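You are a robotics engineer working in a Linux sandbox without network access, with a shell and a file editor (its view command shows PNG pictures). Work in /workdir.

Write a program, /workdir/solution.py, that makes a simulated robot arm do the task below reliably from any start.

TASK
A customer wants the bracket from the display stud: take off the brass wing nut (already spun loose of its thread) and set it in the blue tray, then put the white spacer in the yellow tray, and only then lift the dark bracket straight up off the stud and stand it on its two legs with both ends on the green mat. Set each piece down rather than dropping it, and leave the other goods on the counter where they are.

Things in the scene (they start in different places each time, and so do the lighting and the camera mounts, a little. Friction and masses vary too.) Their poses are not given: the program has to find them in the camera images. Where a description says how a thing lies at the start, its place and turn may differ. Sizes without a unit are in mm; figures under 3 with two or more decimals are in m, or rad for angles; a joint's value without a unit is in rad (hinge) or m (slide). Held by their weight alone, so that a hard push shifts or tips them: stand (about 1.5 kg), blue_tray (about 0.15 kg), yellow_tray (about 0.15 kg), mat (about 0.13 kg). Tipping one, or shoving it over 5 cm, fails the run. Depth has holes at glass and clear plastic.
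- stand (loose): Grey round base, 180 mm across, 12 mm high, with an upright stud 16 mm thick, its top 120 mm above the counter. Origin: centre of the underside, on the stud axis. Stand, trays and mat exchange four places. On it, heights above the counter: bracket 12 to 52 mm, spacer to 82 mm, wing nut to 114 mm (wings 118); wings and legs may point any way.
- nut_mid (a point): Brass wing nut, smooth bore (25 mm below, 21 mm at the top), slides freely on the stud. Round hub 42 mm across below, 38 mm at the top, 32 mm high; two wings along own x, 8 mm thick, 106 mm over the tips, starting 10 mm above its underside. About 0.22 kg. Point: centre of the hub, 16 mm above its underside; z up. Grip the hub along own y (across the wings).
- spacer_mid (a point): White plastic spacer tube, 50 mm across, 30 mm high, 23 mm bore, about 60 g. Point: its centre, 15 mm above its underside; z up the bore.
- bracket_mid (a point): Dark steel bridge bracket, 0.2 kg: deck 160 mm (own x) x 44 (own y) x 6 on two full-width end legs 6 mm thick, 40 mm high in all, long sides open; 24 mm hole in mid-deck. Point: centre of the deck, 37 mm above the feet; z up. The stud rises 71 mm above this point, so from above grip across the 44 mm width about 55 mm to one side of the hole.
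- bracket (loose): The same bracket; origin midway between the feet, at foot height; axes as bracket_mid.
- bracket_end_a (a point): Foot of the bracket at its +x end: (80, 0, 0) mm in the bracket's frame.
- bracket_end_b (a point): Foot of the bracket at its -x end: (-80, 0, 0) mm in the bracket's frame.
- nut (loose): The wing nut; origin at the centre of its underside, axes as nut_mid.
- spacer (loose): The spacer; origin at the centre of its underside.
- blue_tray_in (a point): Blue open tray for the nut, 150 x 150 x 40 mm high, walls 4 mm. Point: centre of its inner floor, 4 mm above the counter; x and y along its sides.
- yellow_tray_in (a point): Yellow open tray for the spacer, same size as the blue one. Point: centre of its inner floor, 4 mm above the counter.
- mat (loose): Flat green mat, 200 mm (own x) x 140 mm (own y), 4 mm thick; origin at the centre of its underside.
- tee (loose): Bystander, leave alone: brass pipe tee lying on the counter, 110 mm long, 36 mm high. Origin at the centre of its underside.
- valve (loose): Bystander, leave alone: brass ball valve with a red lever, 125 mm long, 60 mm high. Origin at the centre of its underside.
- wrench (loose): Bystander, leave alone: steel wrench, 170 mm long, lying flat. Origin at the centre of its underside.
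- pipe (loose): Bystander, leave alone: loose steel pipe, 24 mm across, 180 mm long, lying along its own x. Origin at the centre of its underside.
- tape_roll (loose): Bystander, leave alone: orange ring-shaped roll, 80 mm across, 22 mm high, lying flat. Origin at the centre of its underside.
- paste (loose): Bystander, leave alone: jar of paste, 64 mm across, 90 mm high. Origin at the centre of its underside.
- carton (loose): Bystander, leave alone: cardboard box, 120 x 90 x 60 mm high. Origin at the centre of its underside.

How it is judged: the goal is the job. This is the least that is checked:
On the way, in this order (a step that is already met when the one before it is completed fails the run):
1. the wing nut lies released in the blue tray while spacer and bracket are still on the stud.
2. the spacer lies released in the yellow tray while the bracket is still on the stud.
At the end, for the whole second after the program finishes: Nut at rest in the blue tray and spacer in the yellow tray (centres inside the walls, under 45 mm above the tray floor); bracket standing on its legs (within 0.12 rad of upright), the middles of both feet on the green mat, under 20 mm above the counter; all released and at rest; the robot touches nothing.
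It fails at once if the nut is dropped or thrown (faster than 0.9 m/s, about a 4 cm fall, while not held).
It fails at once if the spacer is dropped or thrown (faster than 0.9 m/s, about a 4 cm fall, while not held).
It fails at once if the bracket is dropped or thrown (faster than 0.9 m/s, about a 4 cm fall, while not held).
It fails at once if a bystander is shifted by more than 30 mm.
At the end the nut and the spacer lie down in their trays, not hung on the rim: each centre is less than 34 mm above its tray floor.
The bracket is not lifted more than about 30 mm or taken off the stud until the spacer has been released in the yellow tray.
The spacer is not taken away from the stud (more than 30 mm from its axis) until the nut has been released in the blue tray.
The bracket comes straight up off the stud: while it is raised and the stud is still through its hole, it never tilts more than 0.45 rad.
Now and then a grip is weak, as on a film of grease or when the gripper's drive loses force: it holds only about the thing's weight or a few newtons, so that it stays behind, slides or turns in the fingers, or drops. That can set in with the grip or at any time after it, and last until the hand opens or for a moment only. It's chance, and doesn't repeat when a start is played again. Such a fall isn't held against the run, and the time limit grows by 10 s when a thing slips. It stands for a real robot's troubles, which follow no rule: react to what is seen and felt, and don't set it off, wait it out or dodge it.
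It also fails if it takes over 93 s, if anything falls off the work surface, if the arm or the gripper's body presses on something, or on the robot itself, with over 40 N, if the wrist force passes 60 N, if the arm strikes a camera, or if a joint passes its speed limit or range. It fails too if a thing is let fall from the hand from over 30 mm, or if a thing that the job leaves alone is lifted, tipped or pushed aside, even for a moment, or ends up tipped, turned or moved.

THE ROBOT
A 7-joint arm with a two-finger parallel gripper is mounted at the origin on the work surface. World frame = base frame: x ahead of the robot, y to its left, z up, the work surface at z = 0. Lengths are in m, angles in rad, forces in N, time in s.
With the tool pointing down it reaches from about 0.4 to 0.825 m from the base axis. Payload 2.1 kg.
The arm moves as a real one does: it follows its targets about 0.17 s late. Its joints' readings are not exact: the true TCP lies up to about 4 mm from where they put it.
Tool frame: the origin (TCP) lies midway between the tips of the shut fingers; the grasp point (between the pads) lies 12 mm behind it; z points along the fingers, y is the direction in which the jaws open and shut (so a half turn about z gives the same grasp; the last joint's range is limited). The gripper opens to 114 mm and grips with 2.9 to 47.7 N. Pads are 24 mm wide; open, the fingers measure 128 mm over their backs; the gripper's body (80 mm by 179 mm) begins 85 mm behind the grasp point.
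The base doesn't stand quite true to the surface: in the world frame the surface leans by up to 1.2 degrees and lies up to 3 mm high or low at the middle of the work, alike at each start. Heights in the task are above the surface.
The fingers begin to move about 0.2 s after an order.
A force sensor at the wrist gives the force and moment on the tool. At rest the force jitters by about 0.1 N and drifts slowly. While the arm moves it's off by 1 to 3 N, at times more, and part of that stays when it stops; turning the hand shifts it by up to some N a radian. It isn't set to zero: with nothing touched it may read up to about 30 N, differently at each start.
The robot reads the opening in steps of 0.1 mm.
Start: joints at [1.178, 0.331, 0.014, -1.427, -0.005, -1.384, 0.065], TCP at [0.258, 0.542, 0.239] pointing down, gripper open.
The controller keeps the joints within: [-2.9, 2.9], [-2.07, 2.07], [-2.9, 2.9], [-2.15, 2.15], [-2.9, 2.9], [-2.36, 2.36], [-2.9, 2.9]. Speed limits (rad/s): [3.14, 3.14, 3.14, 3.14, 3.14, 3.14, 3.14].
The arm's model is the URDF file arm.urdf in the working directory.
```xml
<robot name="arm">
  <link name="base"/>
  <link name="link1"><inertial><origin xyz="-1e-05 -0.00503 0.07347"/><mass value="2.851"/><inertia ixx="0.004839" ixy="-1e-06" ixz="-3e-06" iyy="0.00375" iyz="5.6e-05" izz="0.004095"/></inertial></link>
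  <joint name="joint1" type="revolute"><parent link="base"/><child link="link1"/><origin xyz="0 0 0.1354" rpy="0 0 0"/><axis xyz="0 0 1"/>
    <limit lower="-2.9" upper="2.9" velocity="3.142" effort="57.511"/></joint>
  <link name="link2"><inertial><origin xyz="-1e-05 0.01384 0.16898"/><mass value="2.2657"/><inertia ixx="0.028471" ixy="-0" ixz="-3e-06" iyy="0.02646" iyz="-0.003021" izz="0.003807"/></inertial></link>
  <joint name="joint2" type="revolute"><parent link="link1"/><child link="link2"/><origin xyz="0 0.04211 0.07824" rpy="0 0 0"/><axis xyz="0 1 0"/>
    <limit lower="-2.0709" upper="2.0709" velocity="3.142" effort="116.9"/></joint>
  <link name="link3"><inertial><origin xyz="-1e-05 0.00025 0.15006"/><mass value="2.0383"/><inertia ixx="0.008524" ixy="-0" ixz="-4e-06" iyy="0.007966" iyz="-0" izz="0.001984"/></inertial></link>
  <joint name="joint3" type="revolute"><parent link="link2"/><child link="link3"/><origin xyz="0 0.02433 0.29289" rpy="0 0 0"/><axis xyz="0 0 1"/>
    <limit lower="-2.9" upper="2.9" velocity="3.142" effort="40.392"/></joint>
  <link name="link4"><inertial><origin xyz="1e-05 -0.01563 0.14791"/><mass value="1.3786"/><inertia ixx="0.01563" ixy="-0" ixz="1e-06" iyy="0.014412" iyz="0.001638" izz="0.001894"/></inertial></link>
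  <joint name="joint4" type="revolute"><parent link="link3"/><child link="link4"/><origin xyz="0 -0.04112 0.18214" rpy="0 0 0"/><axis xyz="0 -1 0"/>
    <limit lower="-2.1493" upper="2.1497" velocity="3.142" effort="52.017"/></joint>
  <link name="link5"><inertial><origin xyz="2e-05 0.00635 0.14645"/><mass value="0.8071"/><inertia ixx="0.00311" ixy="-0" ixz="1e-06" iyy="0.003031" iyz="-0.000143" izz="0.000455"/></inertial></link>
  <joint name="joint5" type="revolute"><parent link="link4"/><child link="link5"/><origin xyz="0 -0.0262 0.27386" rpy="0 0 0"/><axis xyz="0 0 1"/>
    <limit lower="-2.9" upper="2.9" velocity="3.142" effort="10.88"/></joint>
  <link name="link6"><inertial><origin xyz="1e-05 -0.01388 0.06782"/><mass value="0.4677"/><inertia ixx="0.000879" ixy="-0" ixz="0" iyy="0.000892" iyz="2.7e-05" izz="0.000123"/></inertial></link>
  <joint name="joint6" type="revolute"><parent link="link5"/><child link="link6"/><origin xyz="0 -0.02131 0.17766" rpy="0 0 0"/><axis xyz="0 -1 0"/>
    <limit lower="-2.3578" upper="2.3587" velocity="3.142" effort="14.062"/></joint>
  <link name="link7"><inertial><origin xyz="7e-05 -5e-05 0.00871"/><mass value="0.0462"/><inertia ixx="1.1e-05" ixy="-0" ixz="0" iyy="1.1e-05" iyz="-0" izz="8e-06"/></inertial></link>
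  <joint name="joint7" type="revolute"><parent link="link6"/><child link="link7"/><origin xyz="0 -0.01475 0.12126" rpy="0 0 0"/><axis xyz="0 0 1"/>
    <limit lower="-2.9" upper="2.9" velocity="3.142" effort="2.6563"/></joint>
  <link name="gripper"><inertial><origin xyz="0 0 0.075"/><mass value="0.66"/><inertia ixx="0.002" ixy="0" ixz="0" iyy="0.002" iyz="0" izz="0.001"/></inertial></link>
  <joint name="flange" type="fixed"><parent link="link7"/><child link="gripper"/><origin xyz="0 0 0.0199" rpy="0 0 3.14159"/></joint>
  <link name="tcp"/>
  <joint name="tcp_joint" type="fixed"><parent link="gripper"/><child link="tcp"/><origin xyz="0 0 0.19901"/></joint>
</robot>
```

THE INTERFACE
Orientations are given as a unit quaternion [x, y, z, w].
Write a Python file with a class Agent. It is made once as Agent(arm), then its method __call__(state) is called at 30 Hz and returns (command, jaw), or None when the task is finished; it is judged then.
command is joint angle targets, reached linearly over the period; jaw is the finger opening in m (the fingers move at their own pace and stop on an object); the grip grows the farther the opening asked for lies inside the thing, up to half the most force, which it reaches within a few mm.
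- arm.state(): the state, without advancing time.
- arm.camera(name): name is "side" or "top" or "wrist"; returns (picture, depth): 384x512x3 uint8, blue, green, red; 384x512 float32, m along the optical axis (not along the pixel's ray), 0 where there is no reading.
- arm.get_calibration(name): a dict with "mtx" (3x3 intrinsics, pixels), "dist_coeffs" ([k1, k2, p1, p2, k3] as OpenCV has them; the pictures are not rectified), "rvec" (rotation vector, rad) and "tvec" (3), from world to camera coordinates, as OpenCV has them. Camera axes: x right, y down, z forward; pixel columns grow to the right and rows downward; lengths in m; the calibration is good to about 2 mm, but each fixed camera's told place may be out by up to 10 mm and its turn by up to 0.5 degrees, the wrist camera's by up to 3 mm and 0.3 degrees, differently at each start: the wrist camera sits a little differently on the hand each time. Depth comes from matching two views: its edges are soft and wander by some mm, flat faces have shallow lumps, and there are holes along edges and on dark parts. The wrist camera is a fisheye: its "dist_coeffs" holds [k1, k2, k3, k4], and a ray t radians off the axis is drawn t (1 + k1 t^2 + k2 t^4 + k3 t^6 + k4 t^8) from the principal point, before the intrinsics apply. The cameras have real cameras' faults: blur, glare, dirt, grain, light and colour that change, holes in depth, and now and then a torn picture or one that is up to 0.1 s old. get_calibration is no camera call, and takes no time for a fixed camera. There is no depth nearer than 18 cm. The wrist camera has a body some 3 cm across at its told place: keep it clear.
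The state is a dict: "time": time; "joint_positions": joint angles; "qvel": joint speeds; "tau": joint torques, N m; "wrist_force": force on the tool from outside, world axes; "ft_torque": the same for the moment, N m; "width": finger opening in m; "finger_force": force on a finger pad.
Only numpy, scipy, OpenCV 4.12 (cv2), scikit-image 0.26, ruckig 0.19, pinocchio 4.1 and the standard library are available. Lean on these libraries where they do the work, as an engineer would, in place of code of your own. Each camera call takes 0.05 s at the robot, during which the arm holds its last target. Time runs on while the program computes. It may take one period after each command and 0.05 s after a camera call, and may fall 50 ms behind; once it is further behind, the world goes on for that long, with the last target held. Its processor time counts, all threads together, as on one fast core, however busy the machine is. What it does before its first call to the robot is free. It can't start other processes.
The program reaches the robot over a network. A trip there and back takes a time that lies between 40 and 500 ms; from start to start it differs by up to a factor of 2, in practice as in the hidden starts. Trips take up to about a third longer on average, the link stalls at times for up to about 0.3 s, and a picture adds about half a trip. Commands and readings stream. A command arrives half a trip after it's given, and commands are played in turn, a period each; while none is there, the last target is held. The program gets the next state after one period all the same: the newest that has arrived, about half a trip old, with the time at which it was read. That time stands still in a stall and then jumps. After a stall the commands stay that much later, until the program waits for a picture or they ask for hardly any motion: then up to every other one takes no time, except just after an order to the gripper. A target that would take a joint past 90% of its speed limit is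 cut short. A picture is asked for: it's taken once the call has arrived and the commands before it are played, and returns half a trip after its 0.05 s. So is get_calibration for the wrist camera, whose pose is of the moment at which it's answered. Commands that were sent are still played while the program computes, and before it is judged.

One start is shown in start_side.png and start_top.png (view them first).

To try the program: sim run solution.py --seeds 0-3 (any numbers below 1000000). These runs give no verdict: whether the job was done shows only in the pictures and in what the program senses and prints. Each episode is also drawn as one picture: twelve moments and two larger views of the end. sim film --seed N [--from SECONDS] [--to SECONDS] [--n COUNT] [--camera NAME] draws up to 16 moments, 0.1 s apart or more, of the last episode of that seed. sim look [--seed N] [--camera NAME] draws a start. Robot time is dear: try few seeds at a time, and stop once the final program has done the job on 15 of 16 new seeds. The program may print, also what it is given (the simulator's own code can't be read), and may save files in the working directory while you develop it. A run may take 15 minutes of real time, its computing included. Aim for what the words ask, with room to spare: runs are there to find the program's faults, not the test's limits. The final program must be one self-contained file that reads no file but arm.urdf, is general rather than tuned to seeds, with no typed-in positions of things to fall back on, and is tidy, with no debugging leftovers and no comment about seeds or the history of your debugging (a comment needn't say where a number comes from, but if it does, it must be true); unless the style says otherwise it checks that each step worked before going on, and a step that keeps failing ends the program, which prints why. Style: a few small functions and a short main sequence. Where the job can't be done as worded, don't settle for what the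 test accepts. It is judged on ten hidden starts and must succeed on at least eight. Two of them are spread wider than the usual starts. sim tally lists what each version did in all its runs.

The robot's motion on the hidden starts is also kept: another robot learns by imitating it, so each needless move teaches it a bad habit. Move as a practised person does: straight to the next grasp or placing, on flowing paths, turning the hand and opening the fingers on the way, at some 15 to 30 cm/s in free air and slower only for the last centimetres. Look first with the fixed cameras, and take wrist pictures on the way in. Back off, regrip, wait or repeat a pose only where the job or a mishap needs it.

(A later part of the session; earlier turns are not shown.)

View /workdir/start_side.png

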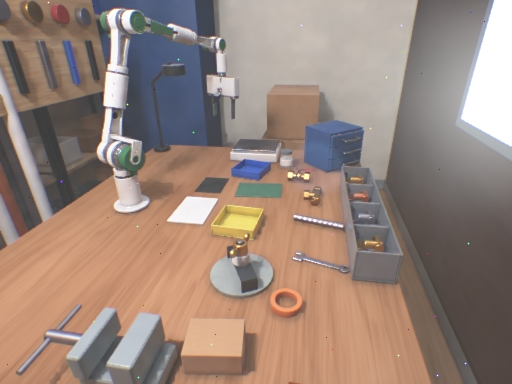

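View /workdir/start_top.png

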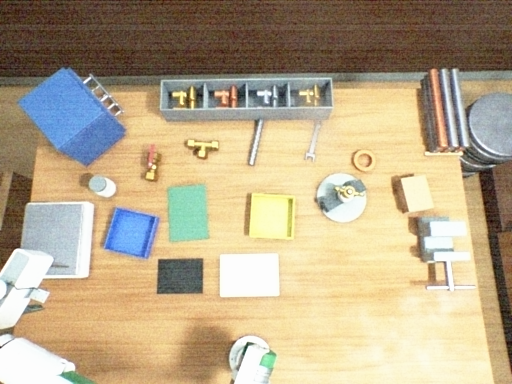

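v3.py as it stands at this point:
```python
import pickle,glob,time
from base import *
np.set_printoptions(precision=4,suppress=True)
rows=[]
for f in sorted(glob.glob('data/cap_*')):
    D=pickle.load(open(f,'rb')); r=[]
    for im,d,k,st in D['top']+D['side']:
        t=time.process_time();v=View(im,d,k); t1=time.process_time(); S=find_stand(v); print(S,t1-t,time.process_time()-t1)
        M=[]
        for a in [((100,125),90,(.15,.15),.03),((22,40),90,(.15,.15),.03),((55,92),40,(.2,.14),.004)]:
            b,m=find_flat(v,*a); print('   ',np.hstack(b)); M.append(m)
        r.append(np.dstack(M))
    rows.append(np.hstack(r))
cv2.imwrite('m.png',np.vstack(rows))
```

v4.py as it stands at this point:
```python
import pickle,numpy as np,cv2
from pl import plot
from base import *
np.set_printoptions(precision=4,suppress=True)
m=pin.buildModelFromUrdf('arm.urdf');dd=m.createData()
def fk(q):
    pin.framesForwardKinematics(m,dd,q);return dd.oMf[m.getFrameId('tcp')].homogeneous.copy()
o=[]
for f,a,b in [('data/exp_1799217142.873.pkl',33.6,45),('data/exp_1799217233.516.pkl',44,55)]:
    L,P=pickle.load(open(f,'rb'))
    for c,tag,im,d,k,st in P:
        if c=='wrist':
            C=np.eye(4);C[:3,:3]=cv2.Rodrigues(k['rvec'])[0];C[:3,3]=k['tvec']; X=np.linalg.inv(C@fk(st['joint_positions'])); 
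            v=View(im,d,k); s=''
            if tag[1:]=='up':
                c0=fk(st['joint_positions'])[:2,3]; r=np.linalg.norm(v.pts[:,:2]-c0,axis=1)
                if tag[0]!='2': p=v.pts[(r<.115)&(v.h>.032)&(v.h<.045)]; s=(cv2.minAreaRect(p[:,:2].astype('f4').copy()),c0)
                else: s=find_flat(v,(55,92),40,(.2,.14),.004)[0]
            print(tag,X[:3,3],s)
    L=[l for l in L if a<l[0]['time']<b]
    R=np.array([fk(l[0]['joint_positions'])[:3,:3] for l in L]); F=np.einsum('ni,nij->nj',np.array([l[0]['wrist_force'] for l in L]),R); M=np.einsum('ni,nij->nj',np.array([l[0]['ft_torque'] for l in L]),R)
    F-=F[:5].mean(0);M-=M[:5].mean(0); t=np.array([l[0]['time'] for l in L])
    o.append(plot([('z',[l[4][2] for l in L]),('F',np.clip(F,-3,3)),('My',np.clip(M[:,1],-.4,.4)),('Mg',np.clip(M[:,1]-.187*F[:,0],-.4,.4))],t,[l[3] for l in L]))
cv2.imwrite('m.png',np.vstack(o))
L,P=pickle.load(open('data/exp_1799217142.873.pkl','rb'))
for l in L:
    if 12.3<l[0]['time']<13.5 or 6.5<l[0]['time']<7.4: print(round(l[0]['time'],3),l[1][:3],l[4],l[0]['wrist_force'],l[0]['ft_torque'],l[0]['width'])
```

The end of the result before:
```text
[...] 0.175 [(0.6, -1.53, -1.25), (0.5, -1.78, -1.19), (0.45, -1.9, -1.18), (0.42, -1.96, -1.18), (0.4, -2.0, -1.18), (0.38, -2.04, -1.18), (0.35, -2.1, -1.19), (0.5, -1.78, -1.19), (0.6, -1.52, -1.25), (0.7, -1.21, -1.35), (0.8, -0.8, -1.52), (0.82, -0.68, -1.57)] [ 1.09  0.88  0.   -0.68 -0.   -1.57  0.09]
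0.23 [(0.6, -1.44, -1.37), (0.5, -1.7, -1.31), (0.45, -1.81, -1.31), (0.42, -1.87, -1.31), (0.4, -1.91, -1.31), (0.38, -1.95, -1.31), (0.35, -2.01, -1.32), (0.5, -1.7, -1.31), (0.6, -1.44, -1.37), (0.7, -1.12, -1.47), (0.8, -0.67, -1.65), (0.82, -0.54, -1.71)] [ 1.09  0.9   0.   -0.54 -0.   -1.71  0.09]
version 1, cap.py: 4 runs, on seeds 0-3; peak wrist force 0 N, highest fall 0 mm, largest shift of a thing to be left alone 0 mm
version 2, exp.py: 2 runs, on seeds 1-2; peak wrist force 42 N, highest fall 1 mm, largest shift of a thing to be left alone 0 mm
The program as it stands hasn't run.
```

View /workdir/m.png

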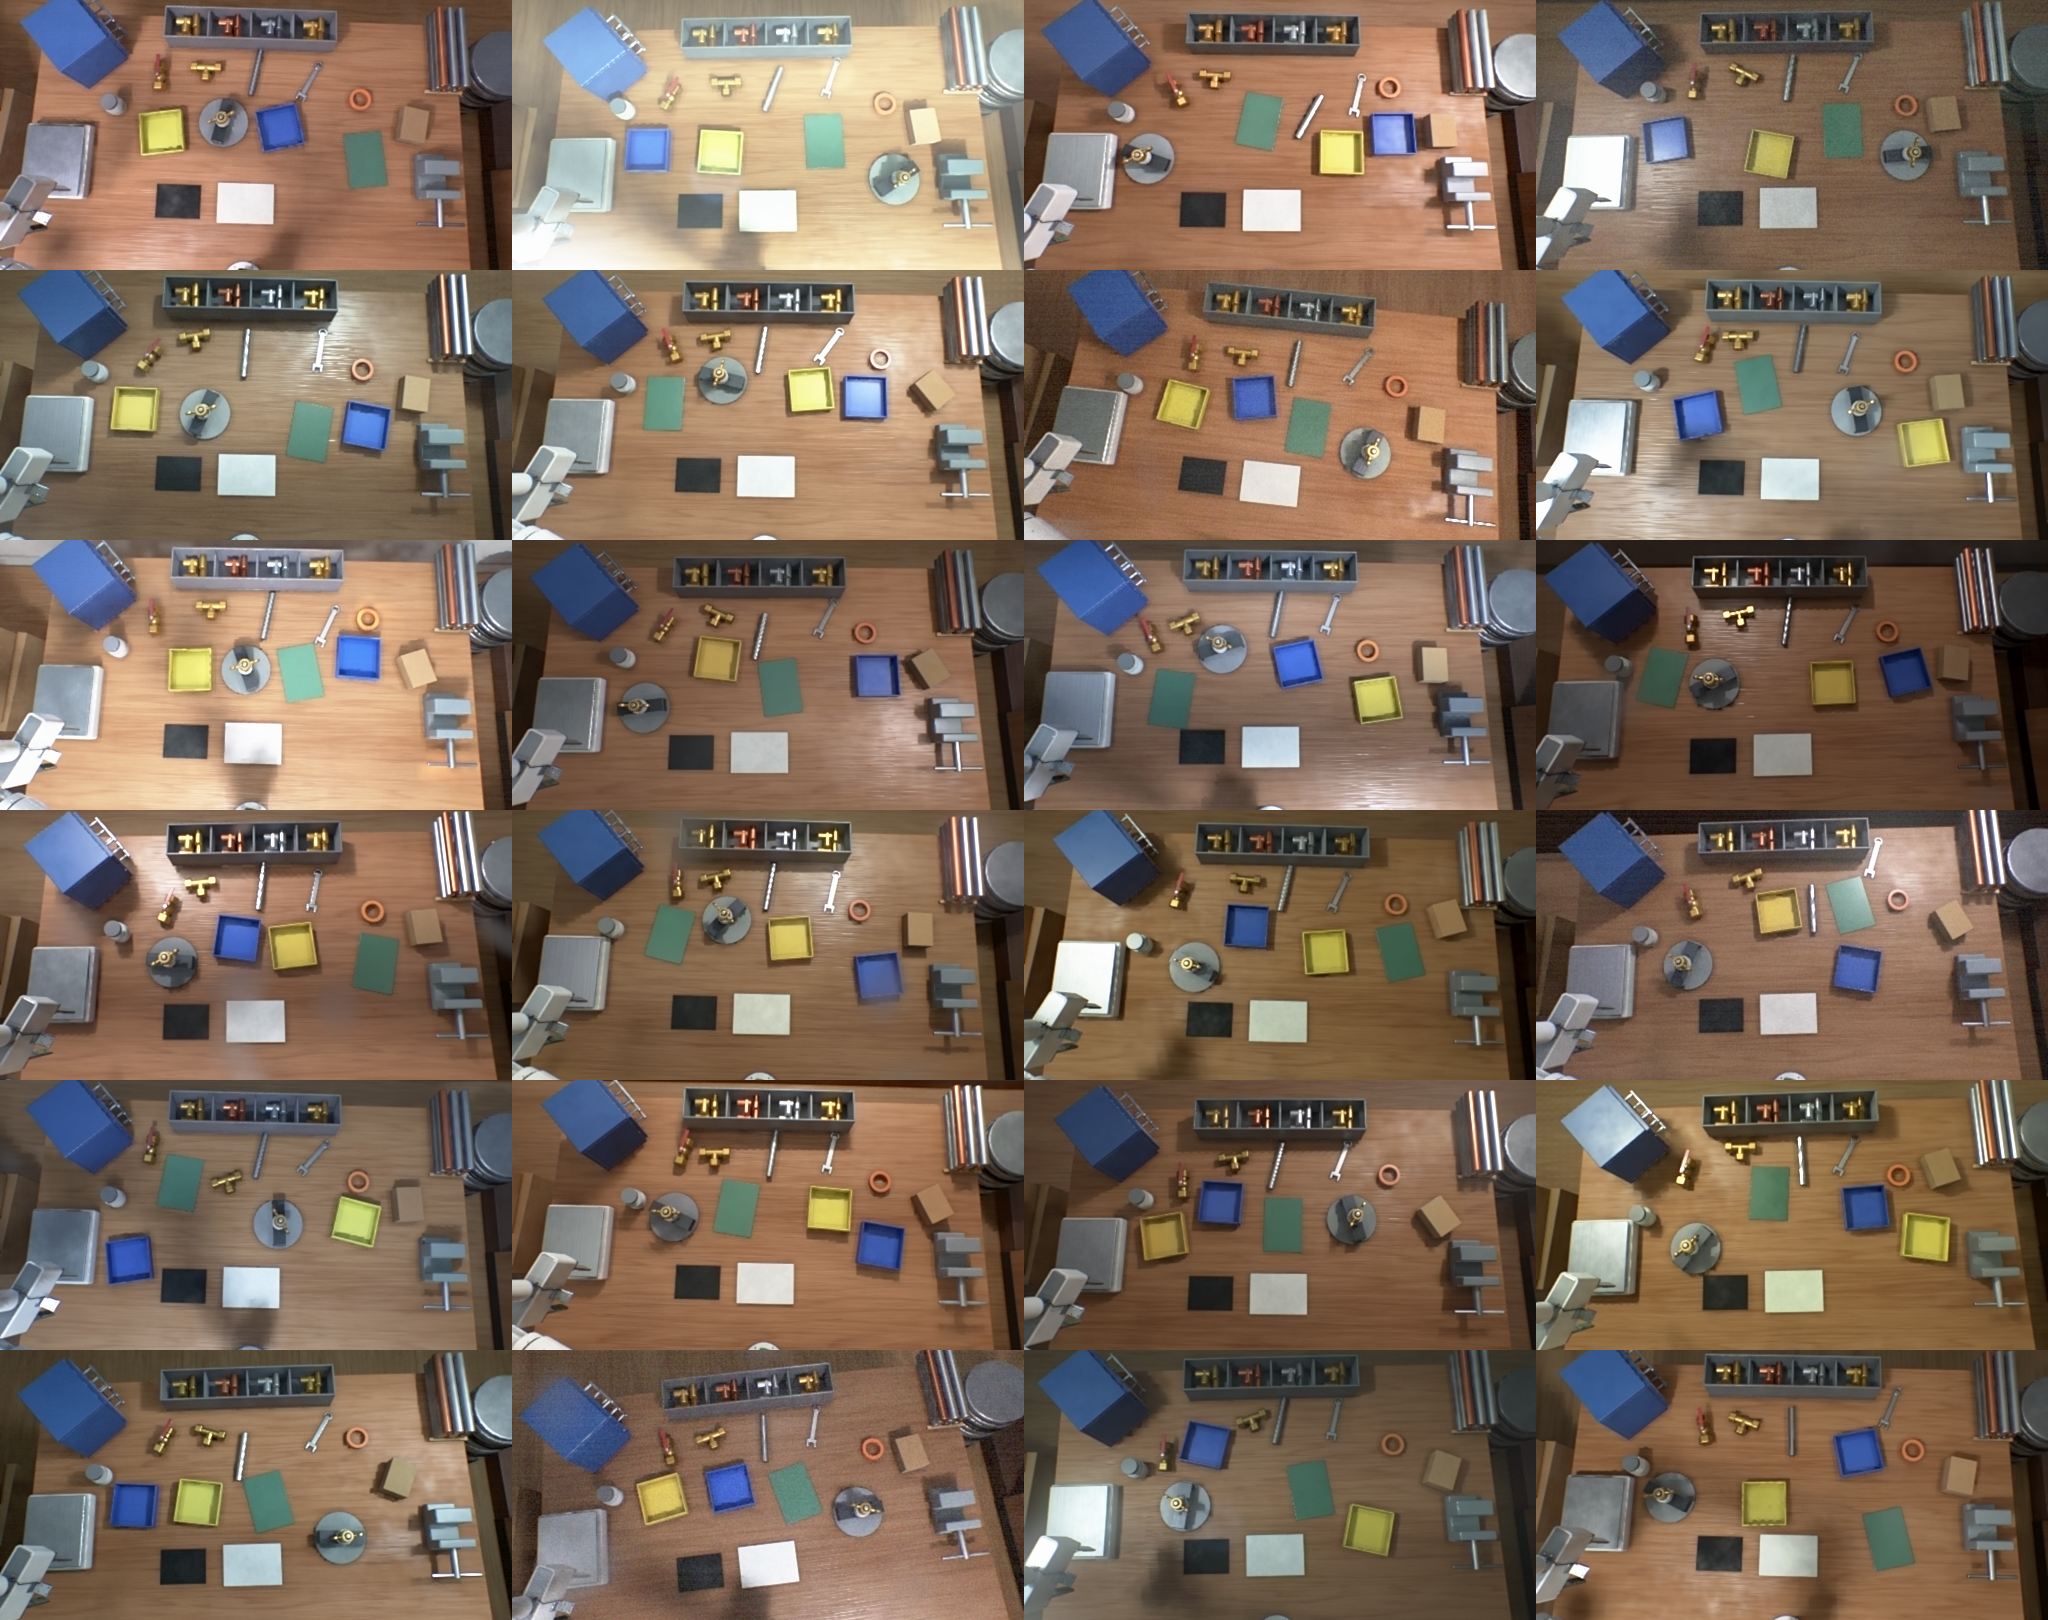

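```bash
cd /workdir; cat > solution.py <<'E'
"""Take the wing nut, the spacer and the bracket off the stud and set each in its place.

The top camera finds everything roughly; a wrist picture on the way in fixes each grasp
and each placing. Things are found by matching their outline on a height map, which also
works in the dark. A pose is [x, y, yaw] for a thing and [x, y, z, yaw] for the hand,
which always points down. Whatever takes time is a generator yielding one command a period.
"""
from collections import deque
from dataclasses import dataclass

import cv2
import numpy as np
import pinocchio as pin
from scipy.optimize import least_squares

DT = 1 / 30
FAST, NEAR, SLOW, CREEP = 0.28, 0.18, 0.07, 0.015    # speeds, m/s
TURN = 1.3                # rad/s
HOVER = 0.175             # fingertips here carry any piece clear of the stud
CLEAR = 0.115             # ... and here clear of the loose goods
REACH = (0.43, 0.82)      # from the base axis, at counter height
SHUT = 0.018              # jaw order for a grip: inside every piece, outside the stud
ROOM = 0.032              # jaw opening beyond a piece's width
FLOOR = 0.004             # thickness of the mat and of the tray floors
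CORNER, EXTENT = np.array([0.15, -0.8]), np.array([0.8, 1.6])    # mapped area


class Failure(Exception):
    """The job cannot go on."""


class Mishap(Exception):
    """This try went wrong; the hand is empty and can try again."""


# ---------------------------------------------------------------- the things

def box(length, width):
    """Outline as a function: signed distance from it, negative inside."""
    return lambda x, y: np.maximum(abs(x) - length / 2, abs(y) - width / 2)


def disc(diameter):
    return lambda x, y: np.hypot(x, y) - diameter / 2


def winged_hub(x, y):
    return np.minimum(disc(0.040)(x, y), box(0.106, 0.008)(x, y))


@dataclass(frozen=True)
class Piece:
    name: str
    outline: object
    width: float        # between the fingers
    bottom: float       # on the stud: heights of its underside, its top and the fingertips
    top: float
    tip: float
    offset: float       # on the stud it is gripped this far to one side of the hole
    colour: str         # of its place
    place: object       # outline of its place
    ends: float         # it lies well if the points this far along it both ways ...
    margin: float       # ... are this far inside the outline of its place


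TRAY, MAT, BASE, STUD = box(0.15, 0.15), box(0.2, 0.14), disc(0.18), disc(0.016)
NUT = Piece("nut", winged_hub, 0.042, 0.082, 0.114, 0.089, 0, "blue", TRAY, 0.048, 0.004)
SPACER = Piece("spacer", disc(0.05), 0.050, 0.052, 0.082, 0.058, 0, "yellow", TRAY, 0, 0.016)
BRACKET = Piece("bracket", box(0.16, 0.044), 0.044, 0.012, 0.052, 0.037, 0.055, "green", MAT,
                0.080, 0.008)
PIECES = (NUT, SPACER, BRACKET)


def heading(yaw):
    return np.array([np.cos(yaw), np.sin(yaw)])


def local(xy, pose):
    """Coordinates of points along and across a thing at pose."""
    return (xy - pose[:2]) @ heading(pose[2]), (xy - pose[:2]) @ heading(pose[2] + np.pi / 2)


def lies_in_place(piece, pose, place):
    ends = pose[:2] + np.outer([-1, 1], piece.ends * heading(pose[2]))
    return piece.place(*local(ends, place)).max() < -piece.margin


# ---------------------------------------------------------------- seeing

def pixel_rays(calibration):
    pixels = np.float32(np.mgrid[:384, :512][::-1].reshape(2, -1).T[:, None]).copy()
    lens = cv2.fisheye if len(calibration["dist_coeffs"]) == 4 else cv2
    xy = lens.undistortPoints(pixels, calibration["mtx"], calibration["dist_coeffs"])[:, 0]
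    return np.c_[xy, np.ones(len(xy), "f4")]


def fit_counter(points):
    """Plane z = a x + b y + c of the counter, under the mat and the other thin things."""
    points = points[::23]
    points = points[abs(points[:, 2]) < 0.03].astype(float)
    rows = np.c_[points[:, :2], np.ones(len(points))]
    keep = np.ones(len(points), bool)
    for above in (0.008, 0.004, 0.003, 0.002, 0.002, 0.0015, 0.0015):
        plane = np.linalg.lstsq(rows[keep], points[keep, 2], rcond=None)[0]
        error = points[:, 2] - rows @ plane
        keep = (error < above) & (error > -0.01)
    return plane


class View:
    """One picture as a map of heights above the counter, NaN where nothing is seen."""

    def __init__(self, picture, depth, calibration, rays, cell, ceiling):
        turn = cv2.Rodrigues(calibration["rvec"])[0]
        points = (rays * depth.reshape(-1, 1) - calibration["tvec"]) @ turn
        index = np.floor((points[:, :2] - CORNER) / cell).astype(int)
        self.cell, self.shape = cell, tuple(np.round(EXTENT / cell).astype(int))
        seen = (depth.ravel() > 0) & (points[:, 2] < ceiling)
        seen &= ((index >= 0) & (index < self.shape)).all(1)
        self.points, self.bgr = points[seen], picture.reshape(-1, 3)[seen]
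        self.index = np.ravel_multi_index(index[seen].T, self.shape)
        self.xy = CORNER + (np.indices(self.shape).transpose(1, 2, 0) + 0.5) * cell
        self.plane = fit_counter(self.points)
        self.height = self.map(self.points[:, 2] - self.counter(self.points))

    def counter(self, at):
        return at[..., :2] @ self.plane[:2] + self.plane[2]

    def map(self, values):
        grid = np.full(self.shape, np.nan)
        np.fmax.at(grid.reshape(-1), self.index, values)
        return grid

    def level(self, outline, pose, share=50):
        """A percentile of the heights within an outline."""
        heights = self.height[outline(*local(self.xy, pose)) < 0]
        heights = heights[np.isfinite(heights)]
        return np.percentile(heights, share) if len(heights) else 0.0

    def match(self, outline, inside, outside, near=None, within=0.03, turns=16):
        """Pose of the outline that best parts two masks, and a score of at most 1."""
        size = round(0.135 / self.cell)
        window = np.s_[:, :]
        if near is not None:
            i, j = ((near[:2] - CORNER) / self.cell).astype(int)
            span = size + round(within / self.cell)
            window = np.s_[max(i - span, 0):i + span, max(j - span, 0):j + span]
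        votes, xy = np.float32(inside[window]) - outside[window], self.xy[window]
        allowed = 1 if near is None else np.linalg.norm(xy - near[:2], axis=2) < within
        stamp = np.mgrid[-size:size + 1, -size:size + 1].transpose(1, 2, 0) * self.cell
        best = -np.inf
        for yaw in np.arange(turns) * np.pi / turns:
            gap = outline(*local(stamp, np.array([0, 0, yaw])))
            body, border = gap < 0, (gap > 0) & (gap < 0.014)
            kernel = np.float32(body / body.sum() - border / border.sum())
            scores = allowed * cv2.filter2D(votes, -1, kernel, borderType=cv2.BORDER_CONSTANT)
            if scores.max() > best:
                best, pose = scores.max(), np.r_[xy.reshape(-1, 2)[scores.argmax()], yaw]
        return self.refine(outline, pose, xy[votes != 0], votes[votes != 0])

    def refine(self, outline, pose, xy, votes):
        close = abs(outline(*local(xy, pose))) < 0.03
        xy, votes = xy[close], votes[close]
        if len(votes) < 100:
            return pose, 0.0
        play = np.array([0.01, 0.01, 0.2])
        pose = pose + play * least_squares(
            lambda d: np.tanh(outline(*local(xy, pose + play * d)) / self.cell) + votes,
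            np.zeros(3), method="dogbox", bounds=(-1, 1), diff_step=1e-3, max_nfev=12).x
        gap = outline(*local(xy, pose))
        body, border = votes[gap < 0], votes[(gap > 0.003) & (gap < 0.014)]
        return pose, (body.sum() / (len(body) + 10) - border.sum() / (len(border) + 10)) / 2


def find_coloured(view, piece):
    """The tray or mat for a piece: the low patch that has most of its colour."""
    b, g, r = view.bgr.T / (view.bgr.max(1) + 5.0)
    tint = {"blue": np.minimum(b - r, 2 * (b - g)), "green": np.minimum(g - r, 3 * (g - b)),
            "yellow": np.minimum(g - b, r - b) - abs(r - g)}[piece.colour]
    tint = np.where(abs(view.height) < 0.05, view.map(tint.clip(0)), 0)
    halfway = (np.median(tint[abs(view.height) < 0.05]) + cv2.blur(tint, (20, 20)).max()) / 2
    return view.match(piece.place, tint > halfway, np.isfinite(view.height) & (tint <= halfway))


def find_stand(view):
    """The round base, told by its height, which the bracket partly covers."""
    height = view.height
    return view.match(BASE, (height > 0.007) & (height < 0.13),
                      (height < 0.006) | (height > 0.13), turns=1)


def find_on_stud(view, piece, stand, within):
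    """A piece where the stack would have it; what is higher hides it."""
    rise = view.height - piece.top
    return view.match(piece.outline, abs(rise) < 0.014, rise < -0.018, stand, within,
                      turns=1 if piece is SPACER else 16)


def find_fallen(view, piece, known, near, within):
    """A piece lying anywhere, by what stands above the heights that are known."""
    new = view.height > np.maximum(known, 0.02)
    old = np.where(view.height < 0.018, 1.0, 0.4 * (np.isfinite(view.height) & ~new))
    outlines = [piece.outline] + [box(0.05, 0.03)] * (piece is SPACER)
    return max(((*view.match(outline, new, old, near, within), outline) for outline in outlines),
               key=lambda found: found[1])


def bracket_droop(view, hand):
    """How far the held bracket has turned down; a level one is too near to show in depth."""
    along, across = local(view.points[:, :2], hand[[0, 1, 3]])
    below = hand[2] + BRACKET.top - BRACKET.tip - view.points[:, 2]
    deck = (abs(across) < 0.015) & (abs(np.hypot(along, below) - 0.075) < 0.03)
    deck &= (along > -0.02) & (view.points[:, 2] > 0.07)
    return np.median(np.arctan2(below, along)[deck]) if deck.sum() > 600 else 0.0


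# ---------------------------------------------------------------- moving and feeling

class Robot:
    """Straight hand moves, run through a smoothing window so that they flow into each other."""
    WINDOW = np.hanning(14)[1:-1] / np.hanning(14).sum()

    def __init__(self, arm):
        self.arm = arm
        self.model = pin.buildModelFromUrdf("arm.urdf")
        self.data, self.tcp = self.model.createData(), self.model.getFrameId("tcp")
        self.rays = {name: pixel_rays(arm.get_calibration(name)) for name in ("top", "wrist")}
        self.felt = deque(maxlen=15)
        self.sense(arm.state())
        self.joints, self.jaw = self.state["joint_positions"].copy(), self.state["width"]
        self.hold(self.hand)

    def forward(self, joints):
        pin.framesForwardKinematics(self.model, self.data, joints)
        return self.data.oMf[self.tcp]

    def sense(self, state):
        self.state, tool = state, self.forward(state["joint_positions"])
        self.hand = np.r_[tool.translation, np.arctan2(tool.rotation[1, 0], tool.rotation[0, 0])]
        self.felt.append(np.r_[state["wrist_force"], state["ft_torque"]])

    def load(self, samples=6):
        """Recent force and moment on the tool."""
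        return np.median(list(self.felt)[-samples:], axis=0)

    def hold(self, pose):
        self.goal = np.array(pose)
        self.trail = deque([self.goal] * len(self.WINDOW), len(self.WINDOW))

    def step(self):
        self.trail.append(self.goal)
        self.order = self.WINDOW @ self.trail
        wanted = pin.rpy.rpyToMatrix(np.pi, 0, self.order[3])
        for _ in range(3):
            tool = self.forward(self.joints)
            error = np.r_[self.order[:3] - tool.translation, pin.log3(wanted @ tool.rotation.T)]
            jacobian = pin.computeFrameJacobian(self.model, self.data, self.joints, self.tcp,
                                                pin.LOCAL_WORLD_ALIGNED)
            jacobian[:, 2] = 0    # the elbow stays upright
            self.joints = self.joints + np.linalg.lstsq(jacobian, error, rcond=None)[0]
        if (abs(self.joints) > self.model.upperPositionLimit - 0.002).any():
            raise Failure(f"{self.order.round(3)} is out of reach")
        yield self.joints, self.jaw

    def wait(self, seconds, until=lambda: False):
        """Stand for so long at most; tells whether the condition came true."""
        for _ in range(round(seconds / DT)):
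            if until():
                return True
            yield from self.step()
        return until()

    def move(self, goal, speed, until=lambda: False):
        """Head straight for goal, skirting the base; tells whether the condition cut it short."""
        start, way = self.goal, goal - self.goal
        inner = min(0.46, np.hypot(*start[:2]), np.hypot(*goal[:2]))
        steps = int(max(np.linalg.norm(way[:3]) / speed, abs(way[3]) / TURN) / DT) + 1
        for i in range(1, steps + 1):
            if until():
                return True
            self.goal = start + way * i / steps
            self.goal[:2] *= max(1, inner / np.hypot(*self.goal[:2]))
            yield from self.step()
        return False

    def move_z(self, z, speed, until=lambda: False):
        return self.move(np.r_[self.goal[:2], z, self.goal[3]], speed, until)

    def settle(self, until=lambda: False):
        def there():
            return (np.allclose(self.trail[1], self.goal) and abs(self.state["qvel"]).max() < 0.15
                    and np.linalg.norm(self.hand[:3] - self.goal[:3]) < 0.004)
        yield from self.wait(1.5, lambda: there() or until())
        return until()

    def halt(self):
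        """Stop a vertical move where the hand is."""
        self.hold(np.r_[self.order[:2], self.hand[2], self.order[3]])

    def look(self, camera):
        picture, depth = self.arm.camera(camera)
        cell, ceiling = (0.002, self.goal[2] - 0.02) if camera == "wrist" else (0.004, 0.4)
        return View(picture, depth, self.arm.get_calibration(camera), self.rays[camera], cell,
                    ceiling)

    def grasp_pose(self, pose, z, offset=0.0, yaws=(0,)):
        """Of the equal grasps on a thing, the one in reach that needs the least turning."""
        def cost(hand):
            radius, twist = np.hypot(*hand[:2]), hand[3] - np.arctan2(hand[1], hand[0])
            beyond = abs(twist) > 2.5 or not REACH[0] < radius < REACH[1]
            return abs(hand[3] - self.goal[3]) + 10 * beyond
        return min((np.r_[pose[:2] - offset * heading(yaw), z, yaw]
                    for yaw in np.add.outer(pose[2] + np.arange(-2, 3) * np.pi, yaws).ravel()),
                   key=cost)

    def empty(self):
        return self.state["width"] < SHUT + 0.004

    def release(self, opening):
        self.jaw = opening
        if not (yield from self.wait(2, lambda: self.state["finger_force"] < 1
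                                     and self.state["width"] > opening - 0.025)):
            raise Failure("the gripper does not open")

    def touch_down(self, z, lowest):
        """Lower what is held until it is felt to rest, which should be at z."""
        free = self.load()[2]

        def resting():
            return self.empty() or self.load(1)[2] - free > (3 if self.hand[2] < z + 0.004 else 7)
        for height, speed in ((z + 0.025, NEAR), (z + 0.005, 0.045), (lowest, CREEP)):
            if height < self.goal[2] and (yield from self.move_z(height, speed, resting)):
                break
        else:
            yield from self.wait(0.5, resting)
        self.halt()
        return not self.empty() and abs(self.hand[2] - z) < 0.004


# ---------------------------------------------------------------- the job

@dataclass
class Grasp:
    hand: np.ndarray
    opening: float
    hang: float         # of the piece below the fingertips
    offset: float       # of its middle ahead of them
    on_stud: bool


class Agent:
    def __init__(self, arm):
        cv2.setNumThreads(1)
        self.robot = Robot(arm)
        self.job = self.main()

    def __call__(self, state):
        self.robot.sense(state)
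        try:
            return next(self.job, None)
        except Failure as why:
            print("Stopped:", why)
            return None

    def main(self):
        self.survey()
        for piece in PIECES:
            yield from self.transfer(piece)
            print(f"The {piece.name} is in its place.")

    def survey(self):
        """Rough poses of the stand, the pieces and their places from the top camera."""
        for _ in range(5):
            self.top = self.robot.look("top")
            self.stand, score = find_stand(self.top)
            places = {piece: find_coloured(self.top, piece) for piece in PIECES}
            if min(score, *(score for _, score in places.values())) > 0.6:
                break
        else:
            raise Failure("the stand, a tray or the mat is not to be seen")
        self.places = {piece: pose for piece, (pose, _) in places.items()}
        self.poses = {piece: find_on_stud(self.top, piece, self.stand, 0.01)[0] for piece in PIECES}
        self.shift = None    # from the top camera's positions to the wrist camera's

    def transfer(self, piece):
        """Bring one piece to its place, from the stud or from where it has fallen."""
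        for _ in range(5):
            try:
                grasp = yield from self.inspect(piece)
                if grasp is None:
                    return
                yield from self.pick(piece, grasp)
                felt_right = yield from self.put(piece, grasp)
                if felt_right and grasp.on_stud and piece is not BRACKET:
                    return
            except Mishap as what:
                print(f"The {piece.name} {what}.")
        raise Failure(f"the {piece.name} could not be brought to its place")

    def inspect(self, piece):
        """Look at the piece from above. Returns how to grasp it, or None if it is in place."""
        robot, pose = self.robot, self.poses[piece]
        if piece is SPACER:
            pose[2] = robot.goal[3]
        robot.jaw = piece.width + ROOM
        if robot.goal[2] < CLEAR:
            yield from robot.move_z(CLEAR, NEAR)
        yield from robot.move(robot.grasp_pose(pose, HOVER, piece.offset), FAST)
        yield from robot.settle()
        for _ in range(2):
            view = robot.look("wrist")
            grasp = self.stud_grasp(view, piece)
            if grasp:
                return grasp
            found, score, outline = find_fallen(view, piece, self.known(view, piece), pose, 0.2)
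            if score > 0.55:
                self.poses[piece] = found
                if lies_in_place(piece, found, self.places[piece]) and self.lies_flat(view, piece):
                    return None
                return self.fallen_grasp(view, piece, outline)
        yield from self.search(piece)
        raise Mishap("had to be looked for")

    def stud_grasp(self, view, piece):
        if np.linalg.norm(self.poses[piece][:2] - self.stand[:2]) > 0.06:
            return None
        pose, score = find_on_stud(view, piece, self.stand, 0.04 if self.shift is None else 0.012)
        if score < 0.7:
            return None
        if self.shift is None:
            self.shift = np.r_[pose[:2] - self.stand[:2], 0]
            for poses in (self.poses, self.places):
                poses.update({key: value + self.shift for key, value in poses.items()})
        if piece is SPACER:
            pose[2] = self.robot.goal[3]
        self.poses[piece], self.stand = pose, pose.copy()
        hand = self.robot.grasp_pose(pose, view.counter(pose) + piece.tip, piece.offset)
        return Grasp(hand, piece.width + ROOM, piece.tip - piece.bottom, piece.offset, True)

    def known(self, view, piece):
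        """Heights up to which everything but this piece may show on a view's map."""
        top = cv2.medianBlur(np.float32(np.nan_to_num(self.top.height)), 3)
        top = cv2.dilate(np.where(top > 0.009, top + 0.03, 0), np.ones((5, 5)))
        shift = 0 if self.shift is None else self.shift[:2]
        index = (view.xy - (shift if view.cell < self.top.cell else 0) - CORNER) / self.top.cell
        known = top[tuple(index.astype(int).clip(0, np.subtract(top.shape, 1)).transpose(2, 0, 1))]
        known[BASE(*local(view.xy, self.stand)) < 0.012] = 0.025
        things = [(STUD, self.stand, 0.12)]
        things += [(other.outline, self.poses[other], other.top) for other in PIECES
                   if other is not piece]
        for outline, pose, height in things:
            covered = outline(*local(view.xy, pose)) < 0.008
            known[covered] = np.maximum(known[covered], height + 0.012)
        return known

    def lies_flat(self, view, piece):
        return view.level(piece.outline, self.poses[piece], 85) < (0.05 if piece is BRACKET else 0.058)

    def fallen_grasp(self, view, piece, outline):
        """Grasp a loose piece at its middle, turned so that the fingers find room."""
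        pose = self.poses[piece]
        width = piece.width if outline is piece.outline else 0.03
        top = view.level(box(0.05, 0.036), pose, 70)

        def fingers(x, y):
            return box(0.03, 0.014)(x, abs(y) - (width + ROOM) / 2 - 0.003)
        turns = np.arange(8) * np.pi / 8 if outline is SPACER.outline else np.zeros(1)
        tips = np.array([view.level(fingers, pose + [0, 0, turn], 90) + 0.004 for turn in turns])
        tips = np.maximum(tips, max(top - piece.top + piece.tip, 0.008))
        if tips.min() > top - 0.006:
            raise Failure(f"there is no room for the fingers beside the {piece.name}")
        hand = self.robot.grasp_pose(pose, view.counter(pose) + tips.min(),
                                     yaws=turns[tips < tips.min() + 0.001])
        return Grasp(hand, width + ROOM, tips.min() - max(top - 0.05, 0), 0, False)

    def search(self, piece):
        """Draw the arm out of the top camera's way and find a piece that has gone astray."""
        robot = self.robot
        side = -1.2 * np.sign(robot.goal[1])
        yield from robot.move(np.r_[0.5 * heading(side), HOVER, side], FAST)
        yield from robot.settle()
        view = robot.look("top")
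        pose, score, _ = find_fallen(view, piece, self.known(view, piece), None, None)
        if score < 0.4 or not REACH[0] < np.hypot(*pose[:2]) < REACH[1]:
            raise Failure(f"the {piece.name} is nowhere to be seen within reach")
        self.poses[piece] = pose

    def pick(self, piece, grasp):
        """Grip the piece and lift it straight up."""
        robot, z = self.robot, grasp.hand[2]
        robot.jaw, free = grasp.opening, robot.load()

        def blocked():
            return robot.load(1)[2] - free[2] > 6
        yield from robot.move(np.r_[grasp.hand[:2], max(z + 0.05, 0.135), grasp.hand[3]], NEAR)
        if ((yield from robot.move_z(z + 0.025, NEAR, blocked))
                or (yield from robot.move_z(z, SLOW, blocked))
                or (yield from robot.wait(0.35, blocked))):
            robot.halt()
            yield from robot.move_z(HOVER, NEAR)
            raise Mishap("was in the way of a finger")
        yield from self.grip(grasp)
        yield from self.lift(piece, grasp)

    def grip(self, grasp):
        robot = self.robot
        for _ in range(3):
            robot.jaw = SHUT
            yield from robot.wait(0.4)
            self.unloaded = robot.load(4)
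            if (yield from robot.wait(0.9, lambda: robot.state["finger_force"] > 18)):
                return
            yield from robot.release(grasp.opening)
        yield from robot.move_z(HOVER, NEAR)
        raise Mishap("could not be gripped firmly")

    def lift(self, piece, grasp):
        """Lift; put the piece back if it binds, or if the bracket's far end stays behind."""
        robot, z = self.robot, grasp.hand[2]

        def sagging():
            change, ahead = robot.load(7) - self.unloaded, heading(grasp.hand[3])
            moment = change[3:5] @ heading(grasp.hand[3] + np.pi / 2)
            about_pads = moment + 0.187 * (change[:2] @ ahead)
            return 0.014 < robot.hand[2] - z < 0.05 and max(moment, about_pads) < 0.045

        def trouble():
            binding = np.linalg.norm((robot.load(3) - self.unloaded)[:3]) > 14
            return robot.empty() or binding or (grasp.offset > 0 and sagging())
        if ((yield from robot.move_z(z + (0.05 if grasp.offset else 0.015), SLOW, trouble))
                or (yield from robot.move_z(HOVER + 0.01, NEAR, trouble))):
            robot.hold(robot.order)
            if not robot.empty():
                yield from robot.touch_down(z, z - 0.001)
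                yield from robot.release(grasp.opening)
            yield from robot.move_z(HOVER, NEAR)
            raise Mishap("did not come up properly")

    def put(self, piece, grasp):
        """Carry the piece over, set it down and let go. Tells whether that felt as it should."""
        robot, place = self.robot, self.places[piece]

        def hand_at(place, z):
            yaw = place[2] if piece is BRACKET else robot.goal[3]
            return robot.grasp_pose(np.r_[place[:2], yaw], z, grasp.offset)
        above = hand_at(place, HOVER if piece is BRACKET else CLEAR)
        if (yield from robot.move(above, FAST, robot.empty)) or (yield from robot.settle(robot.empty)):
            self.poses[piece] = np.r_[robot.hand[:2] + grasp.offset * heading(robot.hand[3]),
                                      robot.hand[3]]
            raise Mishap("fell on the way")
        view = robot.look("wrist")
        seen, score = view.match(piece.place, view.height > 0.0025, view.height < 0.002, place, 0.04)
        if score > 0.5:
            self.places[piece] = place = seen
        floor = view.counter(place) + FLOOR
        hand = hand_at(place, floor + grasp.hang)
        droop = bracket_droop(view, robot.goal) if grasp.offset else 0
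        if droop > 0.2:
            yield from self.lay_down(hand, droop)
        else:
            yield from robot.move(hand + [0, 0, 0.055, 0], NEAR)
        felt_right = yield from robot.touch_down(hand[2], floor)
        yield from robot.release(max(grasp.opening, robot.state["width"] + ROOM))
        self.poses[piece] = np.r_[place[:2], hand[3]]
        return felt_right

    def lay_down(self, hand, droop):
        """Stand the low end of a drooping bracket on the mat and swing the held end down about it."""
        for angle in np.linspace(droop, 0.1, 8):
            foot = pin.rpy.rpyToMatrix(0, angle, 0) @ [0.135, 0, -0.037]
            pose = hand + np.r_[(0.135 - foot[0]) * heading(hand[3]), -0.037 - foot[2], 0]
            if angle == droop:
                yield from self.robot.move(pose + [0, 0, 0.015, 0], NEAR)
            yield from self.robot.move(pose, SLOW)
E
cat > t1.py <<'E'
import pickle,glob,time,numpy as np,cv2
from solution import *
cv2.setNumThreads(1)
np.set_printoptions(precision=4,suppress=True)
def V(im,d,k,z=None):
    r=pixel_rays(k); t=time.process_time(); v=View(im,d,k,r,*((0.004,.4) if z is None else (.002,z))); v.t=time.process_time()-t; return v
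def T(f,*a):
    t=time.process_time(); r=f(*a); print('  ',f.__name__,r[0],round(r[1],2),f'{time.process_time()-t:.3f}s'); return r
if __name__=='__main__':
  for f in sorted(glob.glob('data/cap_*')):
    D=pickle.load(open(f,'rb'))
    for im,d,k,st in D['top'][:1]:
        v=V(im,d,k); print(f,v.t,v.plane,'vise',v.level(box(.3,.2),np.array([.35,-.68,0]),99)); s,_=T(find_stand,v)
        for p in PIECES: T(find_coloured,v,p); T(find_on_stud,v,p,s,.01)
  for f,c in [('data/exp_1799217142.873.pkl',[.542,-.154,0]),('data/exp_1799217233.516.pkl',[.562,-.226,0])]:
    L,P=pickle.load(open(f,'rb')); c=np.array(c)
    for cam,tag,im,d,k,st in P:
        if cam!='wrist': continue
        h=min(L,key=lambda l:abs(l[0]['time']-st['time']+.1))[1]; v=V(im,d,k,h[2]-.02); p=PIECES[int(tag[0])]; print(tag,h,v.t,v.counter(h))
        if tag[1:]=='go': c,_=T(find_on_stud,v,p,c,.04); T(find_stand,v)
        if tag[1:] in('carry','up'): T(v.match,p.place,v.height>.0025,v.height<.002,np.r_[h[:2]+p.offset*heading(h[3]),0],.04)
        if tag in('2carry','2lift'): print(bracket_droop(v,h))
E
OMP_NUM_THREADS=1 python3 t1.py
```

```text
data/cap_1799216568.784.pkl 0.09078225100000004 [-0.0008  0.0014  0.0041] vise 0.1186302666411764
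   find_stand [ 0.5477 -0.1047 -0.2   ] 0.53 0.042s
   find_coloured [0.5592 0.3157 0.1575] 0.93 0.171s
   find_on_stud [ 0.545  -0.103   2.3938] 0.72 0.039s
   find_coloured [ 0.4683 -0.4128  1.4182] 0.71 0.177s
   find_on_stud [ 0.5463 -0.1036 -0.2   ] 0.72 0.019s
   find_coloured [0.4883 0.1295 0.068 ] 0.92 0.174s
   find_on_stud [ 0.548  -0.1025  0.9615] 0.92 0.041s
data/cap_1799216569.720.pkl 0.064257338 [-0.0004  0.0152 -0.0084] vise 0.1196740413413735
   find_stand [ 0.5395 -0.1559  0.2   ] 0.55 0.032s
   find_coloured [ 0.4941 -0.4425 -0.0815] 0.82 0.171s
   find_on_stud [ 0.5364 -0.1579  0.977 ] 0.83 0.045s
   find_coloured [0.6105 0.1281 0.0434] 0.54 0.176s
   find_on_stud [ 0.5376 -0.1551 -0.2   ] 0.67 0.014s
   find_coloured [ 0.354   0.4403 -0.0514] 0.89 0.168s
   find_on_stud [ 0.5399 -0.1576  0.9252] 0.89 0.040s
data/cap_1799216570.114.pkl 0.043638188999999716 [ 0.0049  0.0092 -0.0031] vise 0.11967867349435529
   find_stand [ 0.5601 -0.2301  0.2   ] 0.49 0.036s
   find_coloured [0.5742 0.2876 0.0093] 0.95 0.168s
   find_on_stud [ 0.5558 -0.2281  1.6183] 0.82 0.046s
   find_coloured [0.4831 0.099  1.4295] 0.78 0.176s
   find_on_stud [ 0.5551 -0.2307 -0.2   ] 0.63 0.018s
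   find_coloured [ 0.4903 -0.4623  0.0651] 0.83 0.177s
   find_on_stud [ 0.5565 -0.231   1.5137] 0.84 0.040s
data/cap_1799216572.454.pkl 0.04105048699999969 [ 0.0014  0.0093 -0.0018] vise 0.12100600984187385
   find_stand [ 0.6146  0.1193 -0.2   ] 0.54 0.036s
   find_coloured [0.42   0.3967 1.3177] 0.91 0.164s
   find_on_stud [0.6148 0.1228 1.9   ] 0.78 0.043s
   find_coloured [ 0.6487 -0.2312 -0.0896] 0.61 0.164s
   find_on_stud [0.6118 0.1254 0.2   ] 0.58 0.012s
   find_coloured [ 0.4446 -0.4558  0.0086] 0.89 0.164s
   find_on_stud [0.6141 0.1212 1.434 ] 0.91 0.039s
0go [ 0.542  -0.154   0.17    0.9448] 0.1386372619999996 0.0015724271813429553
   find_on_stud [ 0.5392 -0.1726  1.0331] 0.97 0.126s
   find_stand [ 0.5388 -0.1723 -0.2   ] 0.94 0.075s
0lift [ 0.5387 -0.1725  0.1436  1.0417] 0.09544447199999961 0.0015349798290611259
0carry [ 0.4906 -0.4595  0.087   1.0417] 0.05160396399999989 -0.0005690029602886063
   match [ 0.4966 -0.4516 -0.0566] 0.74 0.120s
0up [ 0.4906 -0.4594  0.15    1.0416] 0.059559055999999444 -3.550614988721444e-05
   match [ 0.4925 -0.4531 -0.0564] 0.66 0.114s
1go [ 0.5388 -0.1725  0.17    0.9311] 0.05086797199999982 0.0013412639309773652
   find_on_stud [ 0.5376 -0.1721  0.2   ] 0.97 0.026s
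   find_stand [ 0.5375 -0.1716 -0.2   ] 0.95 0.066s
1lift [ 0.5377 -0.1721  0.1424  0.9311] 0.058036366000000505 0.0015476432906690399
1carry [0.6079 0.1094 0.086  0.9311] 0.05141293299999994 0.0039684310196522335
   match [0.6162 0.1156 0.029 ] 0.69 0.105s
1up [0.6078 0.1094 0.15   0.9311] 0.04569636999999993 0.004522308485875326
   match [0.616  0.1142 0.0302] 0.72 0.092s
2go [ 0.5376 -0.1722  0.17    0.9311] 0.039859407999999874 0.0015659329552818702
   find_on_stud [ 0.5373 -0.1715  0.9052] 0.97 0.081s
   find_stand [ 0.5373 -0.1718  0.2   ] 0.95 0.050s
2lift [ 0.5034 -0.2152  0.1616  0.9025] 0.0489052920000006 0.0010308648189046947
0.0
2carry [ 0.2951  0.4252  0.105  -0.0647] 0.03637459700000001 0.0049388883894906045
   match [ 0.351   0.4244 -0.0683] 0.93 0.084s
0.0
2up [ 0.2951  0.4252  0.15   -0.0647] 0.0403864580000004 0.005849944067679957
   match [ 0.3599  0.4252 -0.0666] 0.94 0.102s
0go [ 0.562  -0.226   0.17   -1.5313] 0.041286298000000166 -0.0009643867913787503
   find_on_stud [ 0.5414 -0.2303  1.6844] 0.98 0.088s
   find_stand [ 0.5411 -0.2308  0.2   ] 0.95 0.046s
0lift [ 0.5414 -0.2306  0.1412 -7.7353] 0.049924082000000425 -0.0005886000309425405
0carry [ 0.5518  0.2805  0.087  -7.7353] 0.050358303000000326 0.0018559975613776057
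   match [0.5793 0.2977 0.0423] 0.79 0.075s
0up [ 0.5518  0.2805  0.15   -7.7349] 0.039610657999999965 0.010956179305335767
   match [0.5711 0.2885 0.11  ] 0.77 0.088s
1go [ 0.5414 -0.2307  0.17   -1.6176] 0.04244016000000084 -0.0012886967242088563
   find_on_stud [ 0.5418 -0.2323  0.2   ] 0.83 0.017s
   find_stand [ 0.5414 -0.2314  0.2   ] 0.95 0.044s
1lift [ 0.5411 -0.2303  0.1397 -1.6176] 0.03904851699999945 -0.0008578535185835598
1carry [ 0.4632  0.0965  0.0858 -1.6176] 0.04185512899999999 0.0004624755827313811
   match [0.483  0.0956 1.4323] 0.57 0.088s
1up [ 0.4632  0.0964  0.15   -1.6176] 0.06141051700000055 0.0016429426794125996
   match [0.4702 0.0983 1.4367] 0.64 0.144s
2go [ 0.5412 -0.2303  0.17   -1.6176] 0.06622019899999998 -0.0013207261863319199
   find_on_stud [ 0.5417 -0.231   1.505 ] 0.98 0.120s
   find_stand [ 0.5412 -0.2314 -0.2   ] 0.95 0.069s
2lift [ 0.5459 -0.1755  0.1587 -1.6391] 0.05476639399999961 -0.0005798334227916444
0.0
2carry [ 0.5239 -0.4628  0.105  -3.0878] 0.04309812900000054 -0.002563109873849701
   match [ 0.4781 -0.4621  0.0568] 0.97 0.077s
0.0
2up [ 0.5239 -0.4628  0.15   -3.0878] 0.0400305879999987 -0.0019148023950745592
   match [ 0.4784 -0.4626  0.0614] 0.97 0.080s
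```

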